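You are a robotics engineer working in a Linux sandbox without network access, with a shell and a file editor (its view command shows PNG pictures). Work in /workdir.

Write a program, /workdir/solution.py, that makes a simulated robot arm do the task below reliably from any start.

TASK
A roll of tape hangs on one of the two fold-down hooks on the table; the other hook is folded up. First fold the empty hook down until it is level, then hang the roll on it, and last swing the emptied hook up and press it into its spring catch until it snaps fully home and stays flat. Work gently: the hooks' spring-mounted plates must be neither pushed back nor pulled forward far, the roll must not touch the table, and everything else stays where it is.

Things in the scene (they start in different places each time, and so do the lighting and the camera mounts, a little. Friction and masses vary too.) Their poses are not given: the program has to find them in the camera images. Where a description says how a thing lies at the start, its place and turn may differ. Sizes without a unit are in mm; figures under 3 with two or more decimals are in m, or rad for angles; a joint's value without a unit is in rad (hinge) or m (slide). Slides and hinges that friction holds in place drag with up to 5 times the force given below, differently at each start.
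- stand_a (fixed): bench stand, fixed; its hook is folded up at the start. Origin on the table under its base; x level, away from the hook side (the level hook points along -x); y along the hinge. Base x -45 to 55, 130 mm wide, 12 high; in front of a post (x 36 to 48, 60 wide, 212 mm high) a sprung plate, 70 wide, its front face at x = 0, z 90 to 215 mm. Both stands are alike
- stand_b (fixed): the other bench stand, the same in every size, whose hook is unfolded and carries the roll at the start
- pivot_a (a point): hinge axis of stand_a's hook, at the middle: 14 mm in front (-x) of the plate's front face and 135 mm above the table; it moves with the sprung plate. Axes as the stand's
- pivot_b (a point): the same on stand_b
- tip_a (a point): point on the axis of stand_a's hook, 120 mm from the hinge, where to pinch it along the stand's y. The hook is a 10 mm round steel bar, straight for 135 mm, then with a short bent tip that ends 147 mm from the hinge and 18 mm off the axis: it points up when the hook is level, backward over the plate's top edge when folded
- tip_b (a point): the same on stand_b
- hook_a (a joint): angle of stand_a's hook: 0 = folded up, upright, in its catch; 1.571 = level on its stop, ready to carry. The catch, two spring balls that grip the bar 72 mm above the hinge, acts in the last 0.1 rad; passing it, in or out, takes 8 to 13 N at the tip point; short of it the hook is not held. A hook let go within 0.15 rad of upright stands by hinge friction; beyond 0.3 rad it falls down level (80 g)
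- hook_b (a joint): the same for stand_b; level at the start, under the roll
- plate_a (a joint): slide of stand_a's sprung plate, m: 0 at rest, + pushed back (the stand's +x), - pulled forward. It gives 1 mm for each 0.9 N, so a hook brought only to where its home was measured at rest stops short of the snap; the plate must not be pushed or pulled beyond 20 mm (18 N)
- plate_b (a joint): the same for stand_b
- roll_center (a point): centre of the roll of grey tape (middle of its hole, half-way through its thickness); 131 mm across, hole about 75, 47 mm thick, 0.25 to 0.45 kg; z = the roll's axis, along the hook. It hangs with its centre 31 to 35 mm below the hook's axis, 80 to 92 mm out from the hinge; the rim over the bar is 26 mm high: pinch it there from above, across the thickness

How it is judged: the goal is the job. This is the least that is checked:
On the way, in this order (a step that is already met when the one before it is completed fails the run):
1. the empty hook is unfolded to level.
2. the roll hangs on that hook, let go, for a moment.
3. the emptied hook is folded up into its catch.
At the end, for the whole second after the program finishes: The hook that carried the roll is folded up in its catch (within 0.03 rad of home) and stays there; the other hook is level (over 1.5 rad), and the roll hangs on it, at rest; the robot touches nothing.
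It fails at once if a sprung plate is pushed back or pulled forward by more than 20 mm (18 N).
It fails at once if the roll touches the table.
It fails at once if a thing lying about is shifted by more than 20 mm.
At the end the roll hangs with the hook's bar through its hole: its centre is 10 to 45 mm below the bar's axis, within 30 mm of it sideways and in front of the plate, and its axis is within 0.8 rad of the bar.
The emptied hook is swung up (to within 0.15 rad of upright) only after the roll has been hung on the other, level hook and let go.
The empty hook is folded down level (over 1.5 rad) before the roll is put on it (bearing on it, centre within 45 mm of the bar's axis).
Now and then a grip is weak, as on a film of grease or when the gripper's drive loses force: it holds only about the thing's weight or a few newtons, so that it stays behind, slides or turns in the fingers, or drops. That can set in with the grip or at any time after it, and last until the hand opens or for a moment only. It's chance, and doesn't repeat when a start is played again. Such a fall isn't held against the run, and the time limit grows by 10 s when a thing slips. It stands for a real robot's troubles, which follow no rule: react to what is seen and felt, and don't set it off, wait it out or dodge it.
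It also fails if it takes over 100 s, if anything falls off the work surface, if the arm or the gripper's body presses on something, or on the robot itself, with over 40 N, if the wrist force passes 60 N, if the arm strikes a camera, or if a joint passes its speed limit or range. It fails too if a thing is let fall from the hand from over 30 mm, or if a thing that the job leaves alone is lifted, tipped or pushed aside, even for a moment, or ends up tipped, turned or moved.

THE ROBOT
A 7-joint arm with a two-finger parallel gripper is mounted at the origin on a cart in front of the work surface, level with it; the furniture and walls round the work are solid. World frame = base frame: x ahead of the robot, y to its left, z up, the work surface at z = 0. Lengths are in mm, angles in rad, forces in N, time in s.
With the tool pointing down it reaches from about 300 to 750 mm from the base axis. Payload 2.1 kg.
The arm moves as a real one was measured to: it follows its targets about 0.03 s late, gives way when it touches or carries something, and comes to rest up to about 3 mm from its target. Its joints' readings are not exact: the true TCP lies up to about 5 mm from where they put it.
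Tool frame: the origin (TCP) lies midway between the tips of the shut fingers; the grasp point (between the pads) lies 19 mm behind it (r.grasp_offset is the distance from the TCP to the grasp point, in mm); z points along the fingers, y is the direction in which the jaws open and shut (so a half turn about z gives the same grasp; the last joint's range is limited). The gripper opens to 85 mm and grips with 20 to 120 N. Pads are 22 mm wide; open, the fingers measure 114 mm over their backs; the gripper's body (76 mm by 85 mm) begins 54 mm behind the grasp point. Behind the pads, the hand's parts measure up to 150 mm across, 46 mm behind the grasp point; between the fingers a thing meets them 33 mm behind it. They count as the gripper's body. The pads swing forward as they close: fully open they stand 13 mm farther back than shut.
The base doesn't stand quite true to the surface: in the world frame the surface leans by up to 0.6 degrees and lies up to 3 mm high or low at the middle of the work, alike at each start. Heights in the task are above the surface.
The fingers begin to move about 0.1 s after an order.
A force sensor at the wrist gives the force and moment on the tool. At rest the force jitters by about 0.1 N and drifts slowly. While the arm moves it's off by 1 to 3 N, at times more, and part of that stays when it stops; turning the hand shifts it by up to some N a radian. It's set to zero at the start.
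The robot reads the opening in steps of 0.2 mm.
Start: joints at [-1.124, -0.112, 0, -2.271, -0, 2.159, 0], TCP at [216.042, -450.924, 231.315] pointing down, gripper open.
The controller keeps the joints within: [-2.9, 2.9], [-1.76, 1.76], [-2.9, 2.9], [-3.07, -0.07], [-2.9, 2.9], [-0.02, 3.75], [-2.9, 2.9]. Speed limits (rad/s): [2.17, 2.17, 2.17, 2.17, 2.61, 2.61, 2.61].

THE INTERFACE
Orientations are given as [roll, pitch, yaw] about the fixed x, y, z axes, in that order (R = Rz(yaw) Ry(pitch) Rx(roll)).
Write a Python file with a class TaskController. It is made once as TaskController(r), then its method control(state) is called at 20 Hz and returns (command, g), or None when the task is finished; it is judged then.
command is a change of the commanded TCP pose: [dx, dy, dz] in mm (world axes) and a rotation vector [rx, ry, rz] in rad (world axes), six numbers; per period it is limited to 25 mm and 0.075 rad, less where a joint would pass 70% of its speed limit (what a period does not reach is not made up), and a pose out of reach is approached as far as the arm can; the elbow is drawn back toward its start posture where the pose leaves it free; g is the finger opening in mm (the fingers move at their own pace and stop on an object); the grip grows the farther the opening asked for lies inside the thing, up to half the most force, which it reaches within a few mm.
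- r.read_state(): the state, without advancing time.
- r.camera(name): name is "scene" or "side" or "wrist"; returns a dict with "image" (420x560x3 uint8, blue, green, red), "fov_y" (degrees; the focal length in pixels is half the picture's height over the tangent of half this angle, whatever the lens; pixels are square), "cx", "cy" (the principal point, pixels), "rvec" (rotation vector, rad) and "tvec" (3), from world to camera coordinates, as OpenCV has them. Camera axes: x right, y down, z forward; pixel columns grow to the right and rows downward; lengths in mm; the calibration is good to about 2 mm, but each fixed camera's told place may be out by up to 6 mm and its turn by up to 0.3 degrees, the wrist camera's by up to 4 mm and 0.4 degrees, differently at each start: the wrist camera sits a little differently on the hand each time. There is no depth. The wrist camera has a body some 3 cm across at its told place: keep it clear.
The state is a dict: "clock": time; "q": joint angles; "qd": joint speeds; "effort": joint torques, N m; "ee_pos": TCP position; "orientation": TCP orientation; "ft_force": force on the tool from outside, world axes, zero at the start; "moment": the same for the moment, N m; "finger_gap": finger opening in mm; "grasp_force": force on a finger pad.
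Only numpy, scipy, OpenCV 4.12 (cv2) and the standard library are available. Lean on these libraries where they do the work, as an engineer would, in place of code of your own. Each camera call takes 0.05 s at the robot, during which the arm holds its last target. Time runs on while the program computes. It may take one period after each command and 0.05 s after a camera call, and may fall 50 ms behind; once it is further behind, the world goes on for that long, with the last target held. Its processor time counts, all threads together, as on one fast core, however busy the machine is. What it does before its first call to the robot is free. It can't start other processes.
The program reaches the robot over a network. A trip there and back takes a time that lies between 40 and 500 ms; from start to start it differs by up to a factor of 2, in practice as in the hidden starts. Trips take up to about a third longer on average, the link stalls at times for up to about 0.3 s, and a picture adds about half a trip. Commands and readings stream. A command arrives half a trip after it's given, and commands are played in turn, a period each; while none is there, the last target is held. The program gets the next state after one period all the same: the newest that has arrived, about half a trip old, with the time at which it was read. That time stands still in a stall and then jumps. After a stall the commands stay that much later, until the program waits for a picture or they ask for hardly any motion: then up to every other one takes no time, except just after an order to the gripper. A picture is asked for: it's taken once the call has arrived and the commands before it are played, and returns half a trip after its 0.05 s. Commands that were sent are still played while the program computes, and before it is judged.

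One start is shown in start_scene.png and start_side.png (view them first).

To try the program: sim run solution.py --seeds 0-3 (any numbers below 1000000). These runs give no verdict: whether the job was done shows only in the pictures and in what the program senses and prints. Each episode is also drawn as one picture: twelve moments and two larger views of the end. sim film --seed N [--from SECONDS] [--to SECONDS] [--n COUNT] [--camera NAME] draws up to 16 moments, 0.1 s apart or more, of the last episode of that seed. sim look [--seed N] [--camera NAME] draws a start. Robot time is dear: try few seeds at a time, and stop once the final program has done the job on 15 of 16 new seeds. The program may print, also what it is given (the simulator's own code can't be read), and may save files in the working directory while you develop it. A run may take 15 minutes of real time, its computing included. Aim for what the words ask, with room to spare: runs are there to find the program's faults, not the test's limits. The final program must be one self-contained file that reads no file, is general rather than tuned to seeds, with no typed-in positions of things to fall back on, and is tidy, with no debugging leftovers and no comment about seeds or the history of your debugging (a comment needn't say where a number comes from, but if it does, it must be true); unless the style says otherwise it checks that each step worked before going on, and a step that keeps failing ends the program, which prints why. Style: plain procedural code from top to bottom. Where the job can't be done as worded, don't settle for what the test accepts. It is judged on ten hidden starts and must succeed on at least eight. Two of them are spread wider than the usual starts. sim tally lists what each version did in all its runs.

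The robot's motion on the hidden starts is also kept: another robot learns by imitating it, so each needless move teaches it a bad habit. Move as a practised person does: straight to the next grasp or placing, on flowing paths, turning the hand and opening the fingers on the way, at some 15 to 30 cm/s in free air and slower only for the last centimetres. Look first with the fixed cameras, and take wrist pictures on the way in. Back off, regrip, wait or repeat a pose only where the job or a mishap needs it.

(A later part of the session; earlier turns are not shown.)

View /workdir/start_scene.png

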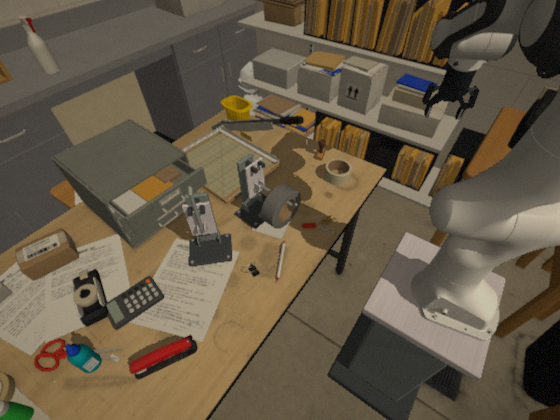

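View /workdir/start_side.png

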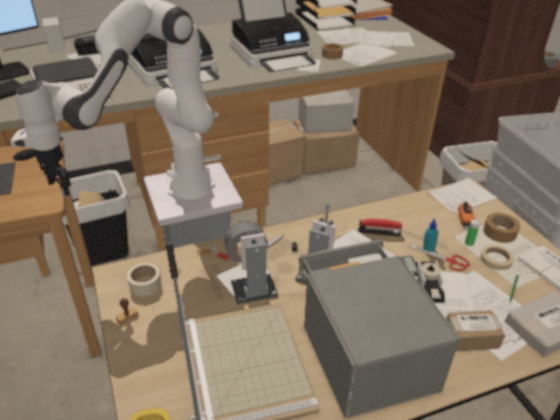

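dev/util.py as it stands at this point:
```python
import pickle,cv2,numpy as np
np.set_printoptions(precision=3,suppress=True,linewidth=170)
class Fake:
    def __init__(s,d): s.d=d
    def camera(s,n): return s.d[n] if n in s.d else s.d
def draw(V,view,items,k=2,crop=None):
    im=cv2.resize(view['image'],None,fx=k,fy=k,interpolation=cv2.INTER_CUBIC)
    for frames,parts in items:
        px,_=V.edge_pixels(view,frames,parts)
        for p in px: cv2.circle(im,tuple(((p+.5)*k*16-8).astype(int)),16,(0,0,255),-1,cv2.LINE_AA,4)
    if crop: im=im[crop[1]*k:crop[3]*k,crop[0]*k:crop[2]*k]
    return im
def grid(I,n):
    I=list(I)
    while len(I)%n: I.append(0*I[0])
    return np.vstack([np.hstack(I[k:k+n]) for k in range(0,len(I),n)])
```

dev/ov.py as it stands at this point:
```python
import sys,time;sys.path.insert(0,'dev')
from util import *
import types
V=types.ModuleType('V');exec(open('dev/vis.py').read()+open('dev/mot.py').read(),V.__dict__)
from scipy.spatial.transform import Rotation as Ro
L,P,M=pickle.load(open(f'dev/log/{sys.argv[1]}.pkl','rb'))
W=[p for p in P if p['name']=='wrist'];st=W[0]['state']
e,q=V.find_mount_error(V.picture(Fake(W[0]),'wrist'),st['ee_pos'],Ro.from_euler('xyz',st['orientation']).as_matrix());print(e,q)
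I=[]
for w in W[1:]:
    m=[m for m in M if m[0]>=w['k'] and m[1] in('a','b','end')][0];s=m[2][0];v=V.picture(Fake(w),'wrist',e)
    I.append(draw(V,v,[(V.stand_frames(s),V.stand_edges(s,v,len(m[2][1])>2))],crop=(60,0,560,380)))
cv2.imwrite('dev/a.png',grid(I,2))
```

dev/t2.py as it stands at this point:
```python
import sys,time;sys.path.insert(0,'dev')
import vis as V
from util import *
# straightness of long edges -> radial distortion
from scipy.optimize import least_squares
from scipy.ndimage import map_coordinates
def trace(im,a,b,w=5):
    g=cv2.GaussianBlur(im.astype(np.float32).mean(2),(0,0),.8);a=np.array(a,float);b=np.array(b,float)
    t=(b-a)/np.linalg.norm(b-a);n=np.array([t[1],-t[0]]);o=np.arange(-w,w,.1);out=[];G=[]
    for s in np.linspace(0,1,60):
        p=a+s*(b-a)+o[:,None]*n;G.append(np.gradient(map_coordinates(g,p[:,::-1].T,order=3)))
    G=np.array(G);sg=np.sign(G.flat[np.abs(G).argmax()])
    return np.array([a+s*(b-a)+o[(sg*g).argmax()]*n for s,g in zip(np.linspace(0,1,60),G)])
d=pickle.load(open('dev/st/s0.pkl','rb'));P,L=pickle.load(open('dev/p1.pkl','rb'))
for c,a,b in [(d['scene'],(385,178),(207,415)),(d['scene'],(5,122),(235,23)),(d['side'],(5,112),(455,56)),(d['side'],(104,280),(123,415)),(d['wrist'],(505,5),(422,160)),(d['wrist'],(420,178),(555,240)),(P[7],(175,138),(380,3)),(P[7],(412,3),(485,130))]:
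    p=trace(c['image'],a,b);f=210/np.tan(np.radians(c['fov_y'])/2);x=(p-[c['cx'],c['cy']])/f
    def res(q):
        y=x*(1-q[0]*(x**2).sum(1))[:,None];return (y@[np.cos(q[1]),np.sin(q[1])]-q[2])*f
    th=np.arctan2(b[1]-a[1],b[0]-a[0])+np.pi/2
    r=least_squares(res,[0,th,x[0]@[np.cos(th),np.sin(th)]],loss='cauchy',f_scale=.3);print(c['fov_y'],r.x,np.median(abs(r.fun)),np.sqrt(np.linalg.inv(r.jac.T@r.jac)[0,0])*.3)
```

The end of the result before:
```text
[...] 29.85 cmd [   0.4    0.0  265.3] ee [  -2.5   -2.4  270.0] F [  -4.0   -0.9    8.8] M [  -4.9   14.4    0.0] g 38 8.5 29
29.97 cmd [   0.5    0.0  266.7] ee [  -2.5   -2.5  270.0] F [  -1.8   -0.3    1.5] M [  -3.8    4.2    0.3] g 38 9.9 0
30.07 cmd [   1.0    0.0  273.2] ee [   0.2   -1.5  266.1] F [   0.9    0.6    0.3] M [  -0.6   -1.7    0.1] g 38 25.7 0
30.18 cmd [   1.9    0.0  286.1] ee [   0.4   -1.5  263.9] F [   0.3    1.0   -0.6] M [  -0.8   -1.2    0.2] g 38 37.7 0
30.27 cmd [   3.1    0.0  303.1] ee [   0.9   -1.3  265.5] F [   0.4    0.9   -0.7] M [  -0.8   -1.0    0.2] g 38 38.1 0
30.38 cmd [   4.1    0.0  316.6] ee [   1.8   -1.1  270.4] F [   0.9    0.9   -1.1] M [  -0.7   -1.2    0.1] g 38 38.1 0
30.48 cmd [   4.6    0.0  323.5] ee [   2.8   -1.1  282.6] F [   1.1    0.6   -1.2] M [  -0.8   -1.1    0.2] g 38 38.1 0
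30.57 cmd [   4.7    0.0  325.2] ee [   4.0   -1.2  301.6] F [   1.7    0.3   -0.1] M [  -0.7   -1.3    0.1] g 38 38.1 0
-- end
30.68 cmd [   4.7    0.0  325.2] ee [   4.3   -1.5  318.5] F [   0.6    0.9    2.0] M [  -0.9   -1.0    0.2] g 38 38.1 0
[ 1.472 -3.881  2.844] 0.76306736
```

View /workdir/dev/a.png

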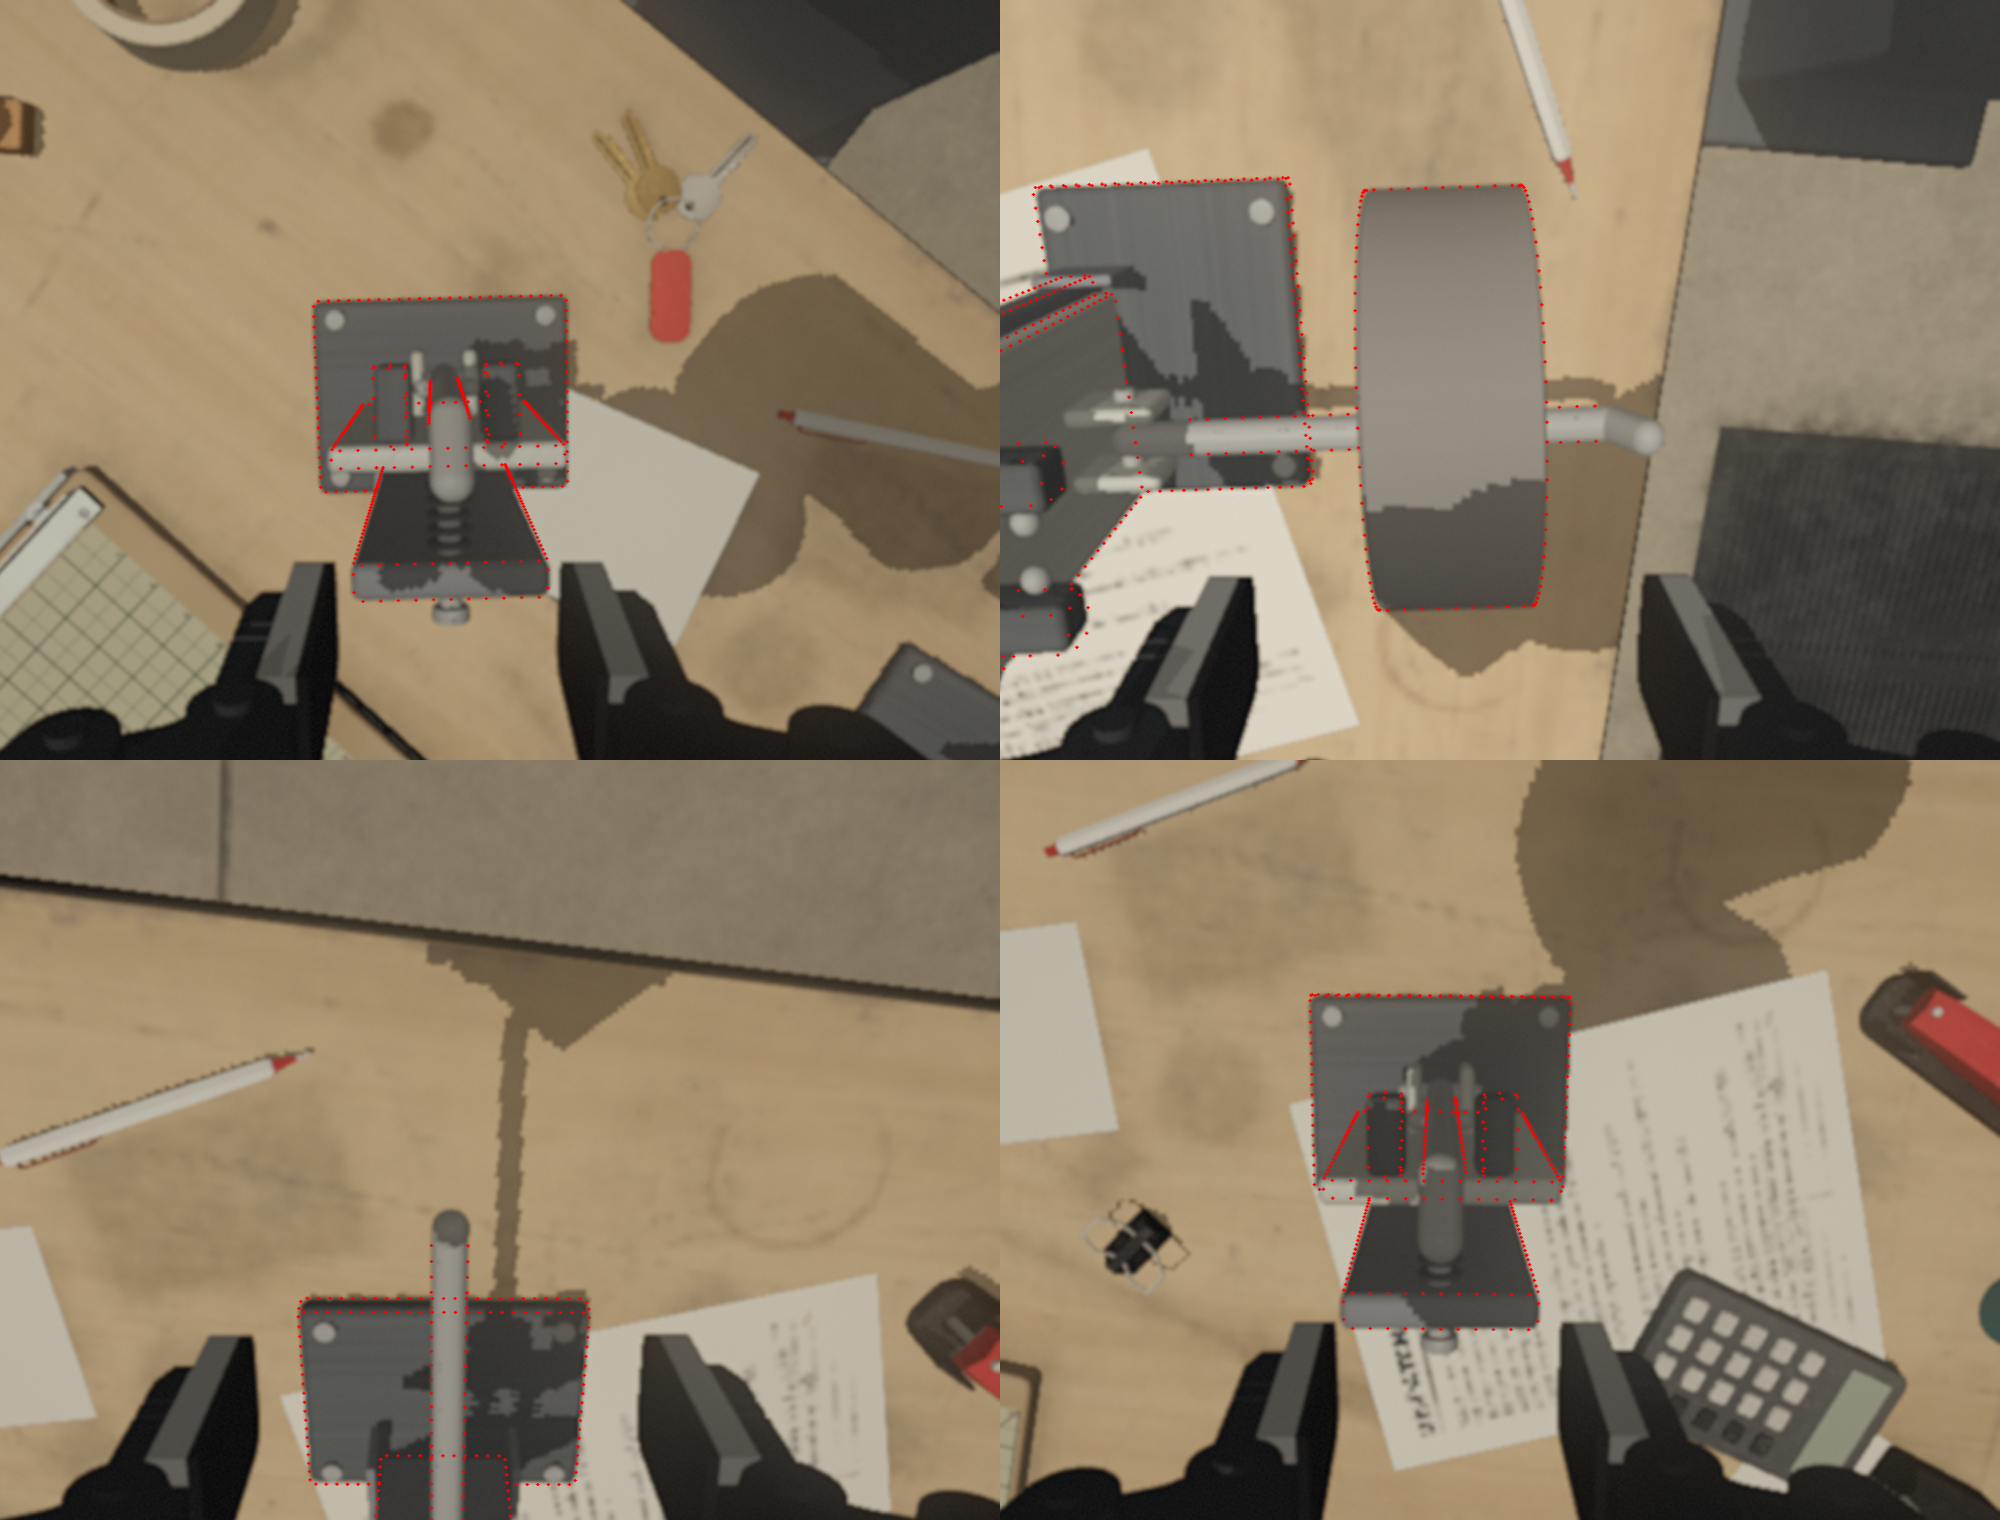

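```bash
cd /workdir; cat > dev/t7.py <<'E'
import sys,time;sys.path.insert(0,'dev')
from util import *
import types
V=types.ModuleType('V');exec(open('dev/vis.py').read()+open('dev/mot.py').read(),V.__dict__)
from scipy.spatial.transform import Rotation as Ro
from scipy.optimize import minimize
D=[]
for sd in (0,1):
    L,P,M=pickle.load(open(f'dev/log/{sd}.pkl','rb'))
    W=[p for p in P if p['name']=='wrist'];st=W[0]['state']
    e,q=V.find_mount_error(V.picture(Fake(W[0]),'wrist'),st['ee_pos'],Ro.from_euler('xyz',st['orientation']).as_matrix())
    if sd==0:e0=e
    for j,w in enumerate(W[1:]):
        m=[m for m in M if m[0]>=w['k'] and m[1] in('a','b','end')][0];s=m[2][0].copy();v=V.picture(Fake(w),'wrist',e)
        s[4]=[0,V.LEVEL,V.LEVEL,0][j];D.append((f'{sd}{m[1]}',v,s,len(m[2][1])>2))
P,L=pickle.load(open('dev/p1.pkl','rb'))
for i,p in enumerate(P[3:10]):
    D.append(('p'+'ba'[i>3],V.picture(Fake(p),'wrist',e0),V.new_stand(567,140,.778,V.LEVEL) if i<4 else V.new_stand(587,329,-.245,0),i<4))
for d in D:
    m=np.zeros((420,560),bool);m[280:,:245]=1;m[280:,345:]=1;d[1]['fingers']=m
def setp(p):
    V.BASE=((-45+p[0],-65+p[0],p[1]),(55-p[0],65-p[0],12-p[1]));V.POST=((36+p[2],-30+p[2],12),(48-p[2],30-p[2],212-p[2]))
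    V.PLATE=((p[3],-35+p[3],90+p[3]),(p[4],35-p[3],215-p[3]));V.CATCH=[((p[5],-p[7],p[8]),(0,-p[6],p[9])),((p[5],p[6],p[8]),(0,p[7],p[9]))];V.ROUNDING=0.15
def run(p,show=False):
    setp(p);T=0
    for n,v,s,r in D:
        sp=[8,8,8,.08,0]+([6,4,2,.08] if r else [0]*4)
        s2,q=V.fit_stand([v],s,sp,r,(2,1.5,1,1,1))
        if show: s[:]=s2
        e=V.stand_edges(s2,v,r);q=V.edge_support(v,V.stand_frames(s2),e,0)[0].mean();T+=q
        if show: print(n,s2,q)
    return T/len(D)
p=np.array([.15,.15,.15,.15,5.85,-24,12,22,201,213.]);run(p,True);print(run(p,True))
for it in range(2):
  for i,st in enumerate([.25,.7,.25,.25,.3,.6,.4,.4,1,1]):
    c=[p[i]+k*st for k in(-2,-1,0,1,2)];r=[]
    for x in c: q=p.copy();q[i]=x;r.append(run(q))
    p[i]=c[int(np.argmax(r))];print(i,p[i],np.array(r)*100)
  print(p,run(p,True))
E
OMP_NUM_THREADS=1 python3 dev/t7.py
```

```text
0a [ 587.224  328.767   -2.382   -0.241    0.    -100.       0.     102.       0.   ] 0.55698806
0b [565.943 139.842  -0.945   0.779   1.571 -97.134   0.214  98.996  -0.008] 0.5283361
0b [568.888 140.413  -0.771   0.778   1.571 -97.387   0.436  99.968  -0.01 ] 0.47134322
0end [568.094 139.053  -4.938   0.775   0.    -97.387   0.436  99.968  -0.01 ] 0.50170135
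1a [ 526.865  -61.113   -6.28     0.697    0.    -100.       0.     102.       0.   ] 0.5276615
1b [ 519.283  290.758   -0.361    0.134    1.571 -105.233    1.379  100.252   -0.005] 0.5374934
1b [ 520.058  291.465   -0.886    0.131    1.571 -105.583    1.226  100.955   -0.003] 0.442348
1end [ 518.111  289.387   -4.471    0.125    0.    -105.583    1.226  100.955   -0.003] 0.521177
pb [568.667 139.757  -3.517   0.78    1.571 -99.24    0.901 101.568  -0.011] 0.53582263
pb [570.406 141.403  -1.33    0.777   1.571 -98.183   0.557 100.295  -0.009] 0.52978027
pb [566.406 140.099  -2.123   0.778   1.571 -98.047   0.532 100.332  -0.007] 0.5254277
pb [566.043 139.696   0.843   0.774   1.571 -97.193   0.214  99.196  -0.003] 0.51008785
pa [ 586.823  329.019   -2.308   -0.241    0.    -100.       0.     102.       0.   ] 0.5673411
pa [ 586.987  329.418   -1.614   -0.244    0.    -100.       0.     102.       0.   ] 0.545614
pa [ 590.378  328.526    0.48    -0.248    0.    -100.       0.     102.       0.   ] 0.4919072
0a [ 587.224  328.767   -2.38    -0.241    0.    -100.       0.     102.       0.   ] 0.5569963
0b [565.807 139.785  -0.278   0.778   1.571 -96.992   0.055  98.251  -0.007] 0.52727365
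0b [568.876 140.403  -0.735   0.778   1.571 -97.387   0.436  99.968  -0.01 ] 0.4715077
0end [568.101 139.055  -4.955   0.775   0.    -97.387   0.436  99.968  -0.01 ] 0.50161546
1a [ 526.865  -61.113   -6.281    0.697    0.    -100.       0.     102.       0.   ] 0.52768505
1b [ 519.218  290.717   -0.162    0.134    1.571 -105.165    1.459   99.922   -0.005] 0.53808624
1b [ 519.915  291.434   -0.7      0.131    1.571 -105.583    1.226  100.955   -0.003] 0.44218895
1end [ 518.111  289.389   -4.474    0.125    0.    -105.583    1.226  100.955   -0.003] 0.5212867
pb [568.643 139.742  -3.507   0.78    1.571 -99.119   0.917 101.31   -0.012] 0.53773165
pb [569.928 140.973  -0.871   0.778   1.571 -97.415   0.562  99.644  -0.01 ] 0.5322808
pb [566.284 140.051  -2.051   0.779   1.571 -97.914   0.373  99.597  -0.007] 0.52503026
pb [565.848 139.653   1.369   0.774   1.571 -97.165  -0.034  97.685  -0.004] 0.5107996
pa [ 586.843  329.015   -2.394   -0.241    0.    -100.       0.     102.       0.   ] 0.56766665
pa [ 586.993  329.419   -1.652   -0.244    0.    -100.       0.     102.       0.   ] 0.54543775
pa [ 590.579  328.46     0.399   -0.248    0.    -100.       0.     102.       0.   ] 0.49352866
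0.51994103
0 0.4 [51.584 51.8   52.021 52.056 51.872]
1 1.5499999999999998 [51.311 51.888 52.056 52.467 52.71 ]
2 0.65 [51.018 51.953 52.71  53.179 53.247]
3 -0.1 [53.014 53.404 53.247 52.716 51.876]
4 6.449999999999999 [52.674 53.06  53.404 53.687 53.912]
5 -23.4 [53.283 53.583 53.912 54.019 53.937]
6 11.2 [55.292 54.664 54.019 53.723 53.406]
7 21.6 [55.61  55.68  55.292 54.662 54.076]
8 203.0 [55.314 55.582 55.68  55.586 55.781]
9 213.0 [55.365 55.762 55.781 55.237 54.915]
0a [ 586.744  328.812   -1.097   -0.24     0.    -100.       0.     102.       0.   ] 0.6052508
0b [565.336 139.604   0.533   0.781   1.571 -96.531   0.115  97.453  -0.01 ] 0.5721766
0b [567.169 138.229   2.53    0.775   1.571 -97.387   0.436  99.968  -0.01 ] 0.4740347
0end [567.585 138.52   -3.015   0.778   0.    -97.387   0.436  99.968  -0.01 ] 0.54147136
1a [ 526.678  -61.382   -4.52     0.698    0.    -100.       0.     102.       0.   ] 0.5604987
1b [ 519.055  290.586   -0.429    0.131    1.571 -104.995    1.3    100.021   -0.002] 0.5871317
1b [ 518.029  290.891    1.678    0.129    1.571 -105.583    1.226  100.955   -0.003] 0.47012642
1end [ 517.79   289.115   -2.868    0.129    0.    -105.583    1.226  100.955   -0.003] 0.5558371
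pb [568.155 139.129  -2.244   0.78    1.571 -98.408   0.984 100.586  -0.012] 0.5406216
pb [570.379 141.553  -1.313   0.778   1.571 -98.051   0.525  99.918  -0.01 ] 0.54010457
pb [565.449 139.746  -0.649   0.781   1.571 -97.109   0.285  98.463  -0.009] 0.5781785
pb [565.331 139.517   1.636   0.778   1.571 -96.724   0.065  96.939  -0.008] 0.56508464
pa [ 586.299  329.091   -1.045   -0.241    0.    -100.       0.     102.       0.   ] 0.6112275
pa [ 586.519  329.422   -0.552   -0.243    0.    -100.       0.     102.       0.   ] 0.60346144
pa [ 589.857  328.596    0.959   -0.246    0.    -100.       0.     102.       0.   ] 0.56194985
[  0.4    1.55   0.65  -0.1    6.45 -23.4   11.2   21.6  203.   213.  ] 0.55781037
0 0.15000000000000002 [55.769 55.807 55.792 55.62  55.247]
1 2.9499999999999997 [54.978 55.429 55.807 56.065 56.227]
2 0.4 [56.141 56.263 56.227 56.096 55.549]
3 -0.1 [55.481 56.063 56.263 56.018 55.341]
4 7.049999999999999 [55.672 56.021 56.263 56.617 56.797]
5 -23.4 [56.409 56.652 56.797 56.638 56.246]
6 10.399999999999999 [57.84  57.451 56.797 56.186 55.779]
7 21.200000000000003 [57.637 57.884 57.84  57.605 57.129]
8 203.0 [57.868 57.873 57.884 57.772 57.532]
9 213.0 [57.198 57.609 57.884 57.525 57.156]
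0a [ 586.894  328.774   -1.491   -0.24     0.    -100.       0.     102.       0.   ] 0.64508474
0b [565.648 139.582   0.141   0.78    1.571 -96.715   0.165  97.528  -0.009] 0.5901202
0b [566.627 137.358   3.884   0.773   1.571 -97.387   0.436  99.968  -0.01 ] 0.5141395
0end [567.759 138.481  -3.716   0.781   0.    -97.387   0.436  99.968  -0.01 ] 0.5671918
1a [ 526.734  -61.326   -5.437    0.698    0.    -100.       0.     102.       0.   ] 0.5639158
1b [ 519.406  290.917   -1.54     0.132    1.571 -105.393    1.176  100.865   -0.003] 0.5930652
1b [ 516.945  290.821    3.032    0.13     1.571 -105.583    1.226  100.955   -0.003] 0.47445458
1end [ 517.968  289.033   -3.488    0.132    0.    -105.583    1.226  100.955   -0.003] 0.5749916
pb [567.953 138.944  -2.076   0.78    1.571 -98.099   0.935 100.122  -0.011] 0.56809616
pb [570.67  141.818  -1.672   0.778   1.571 -98.439   0.504 100.267  -0.01 ] 0.57029873
pb [565.604 139.596  -0.778   0.781   1.571 -97.105   0.413  98.057  -0.01 ] 0.5943913
pb [565.813 139.456   0.384   0.778   1.571 -97.066   0.287  97.45   -0.008] 0.5772862
pa [ 586.454  329.053   -1.668   -0.241    0.    -100.       0.     102.       0.   ] 0.6347878
pa [ 586.644  329.384   -1.086   -0.242    0.    -100.       0.     102.       0.   ] 0.6369188
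pa [ 589.636  328.67     1.044   -0.247    0.    -100.       0.     102.       0.   ] 0.57778764
[  0.15   2.95   0.4   -0.1    7.05 -23.4   10.4   21.2  203.   213.  ] 0.57883537
```

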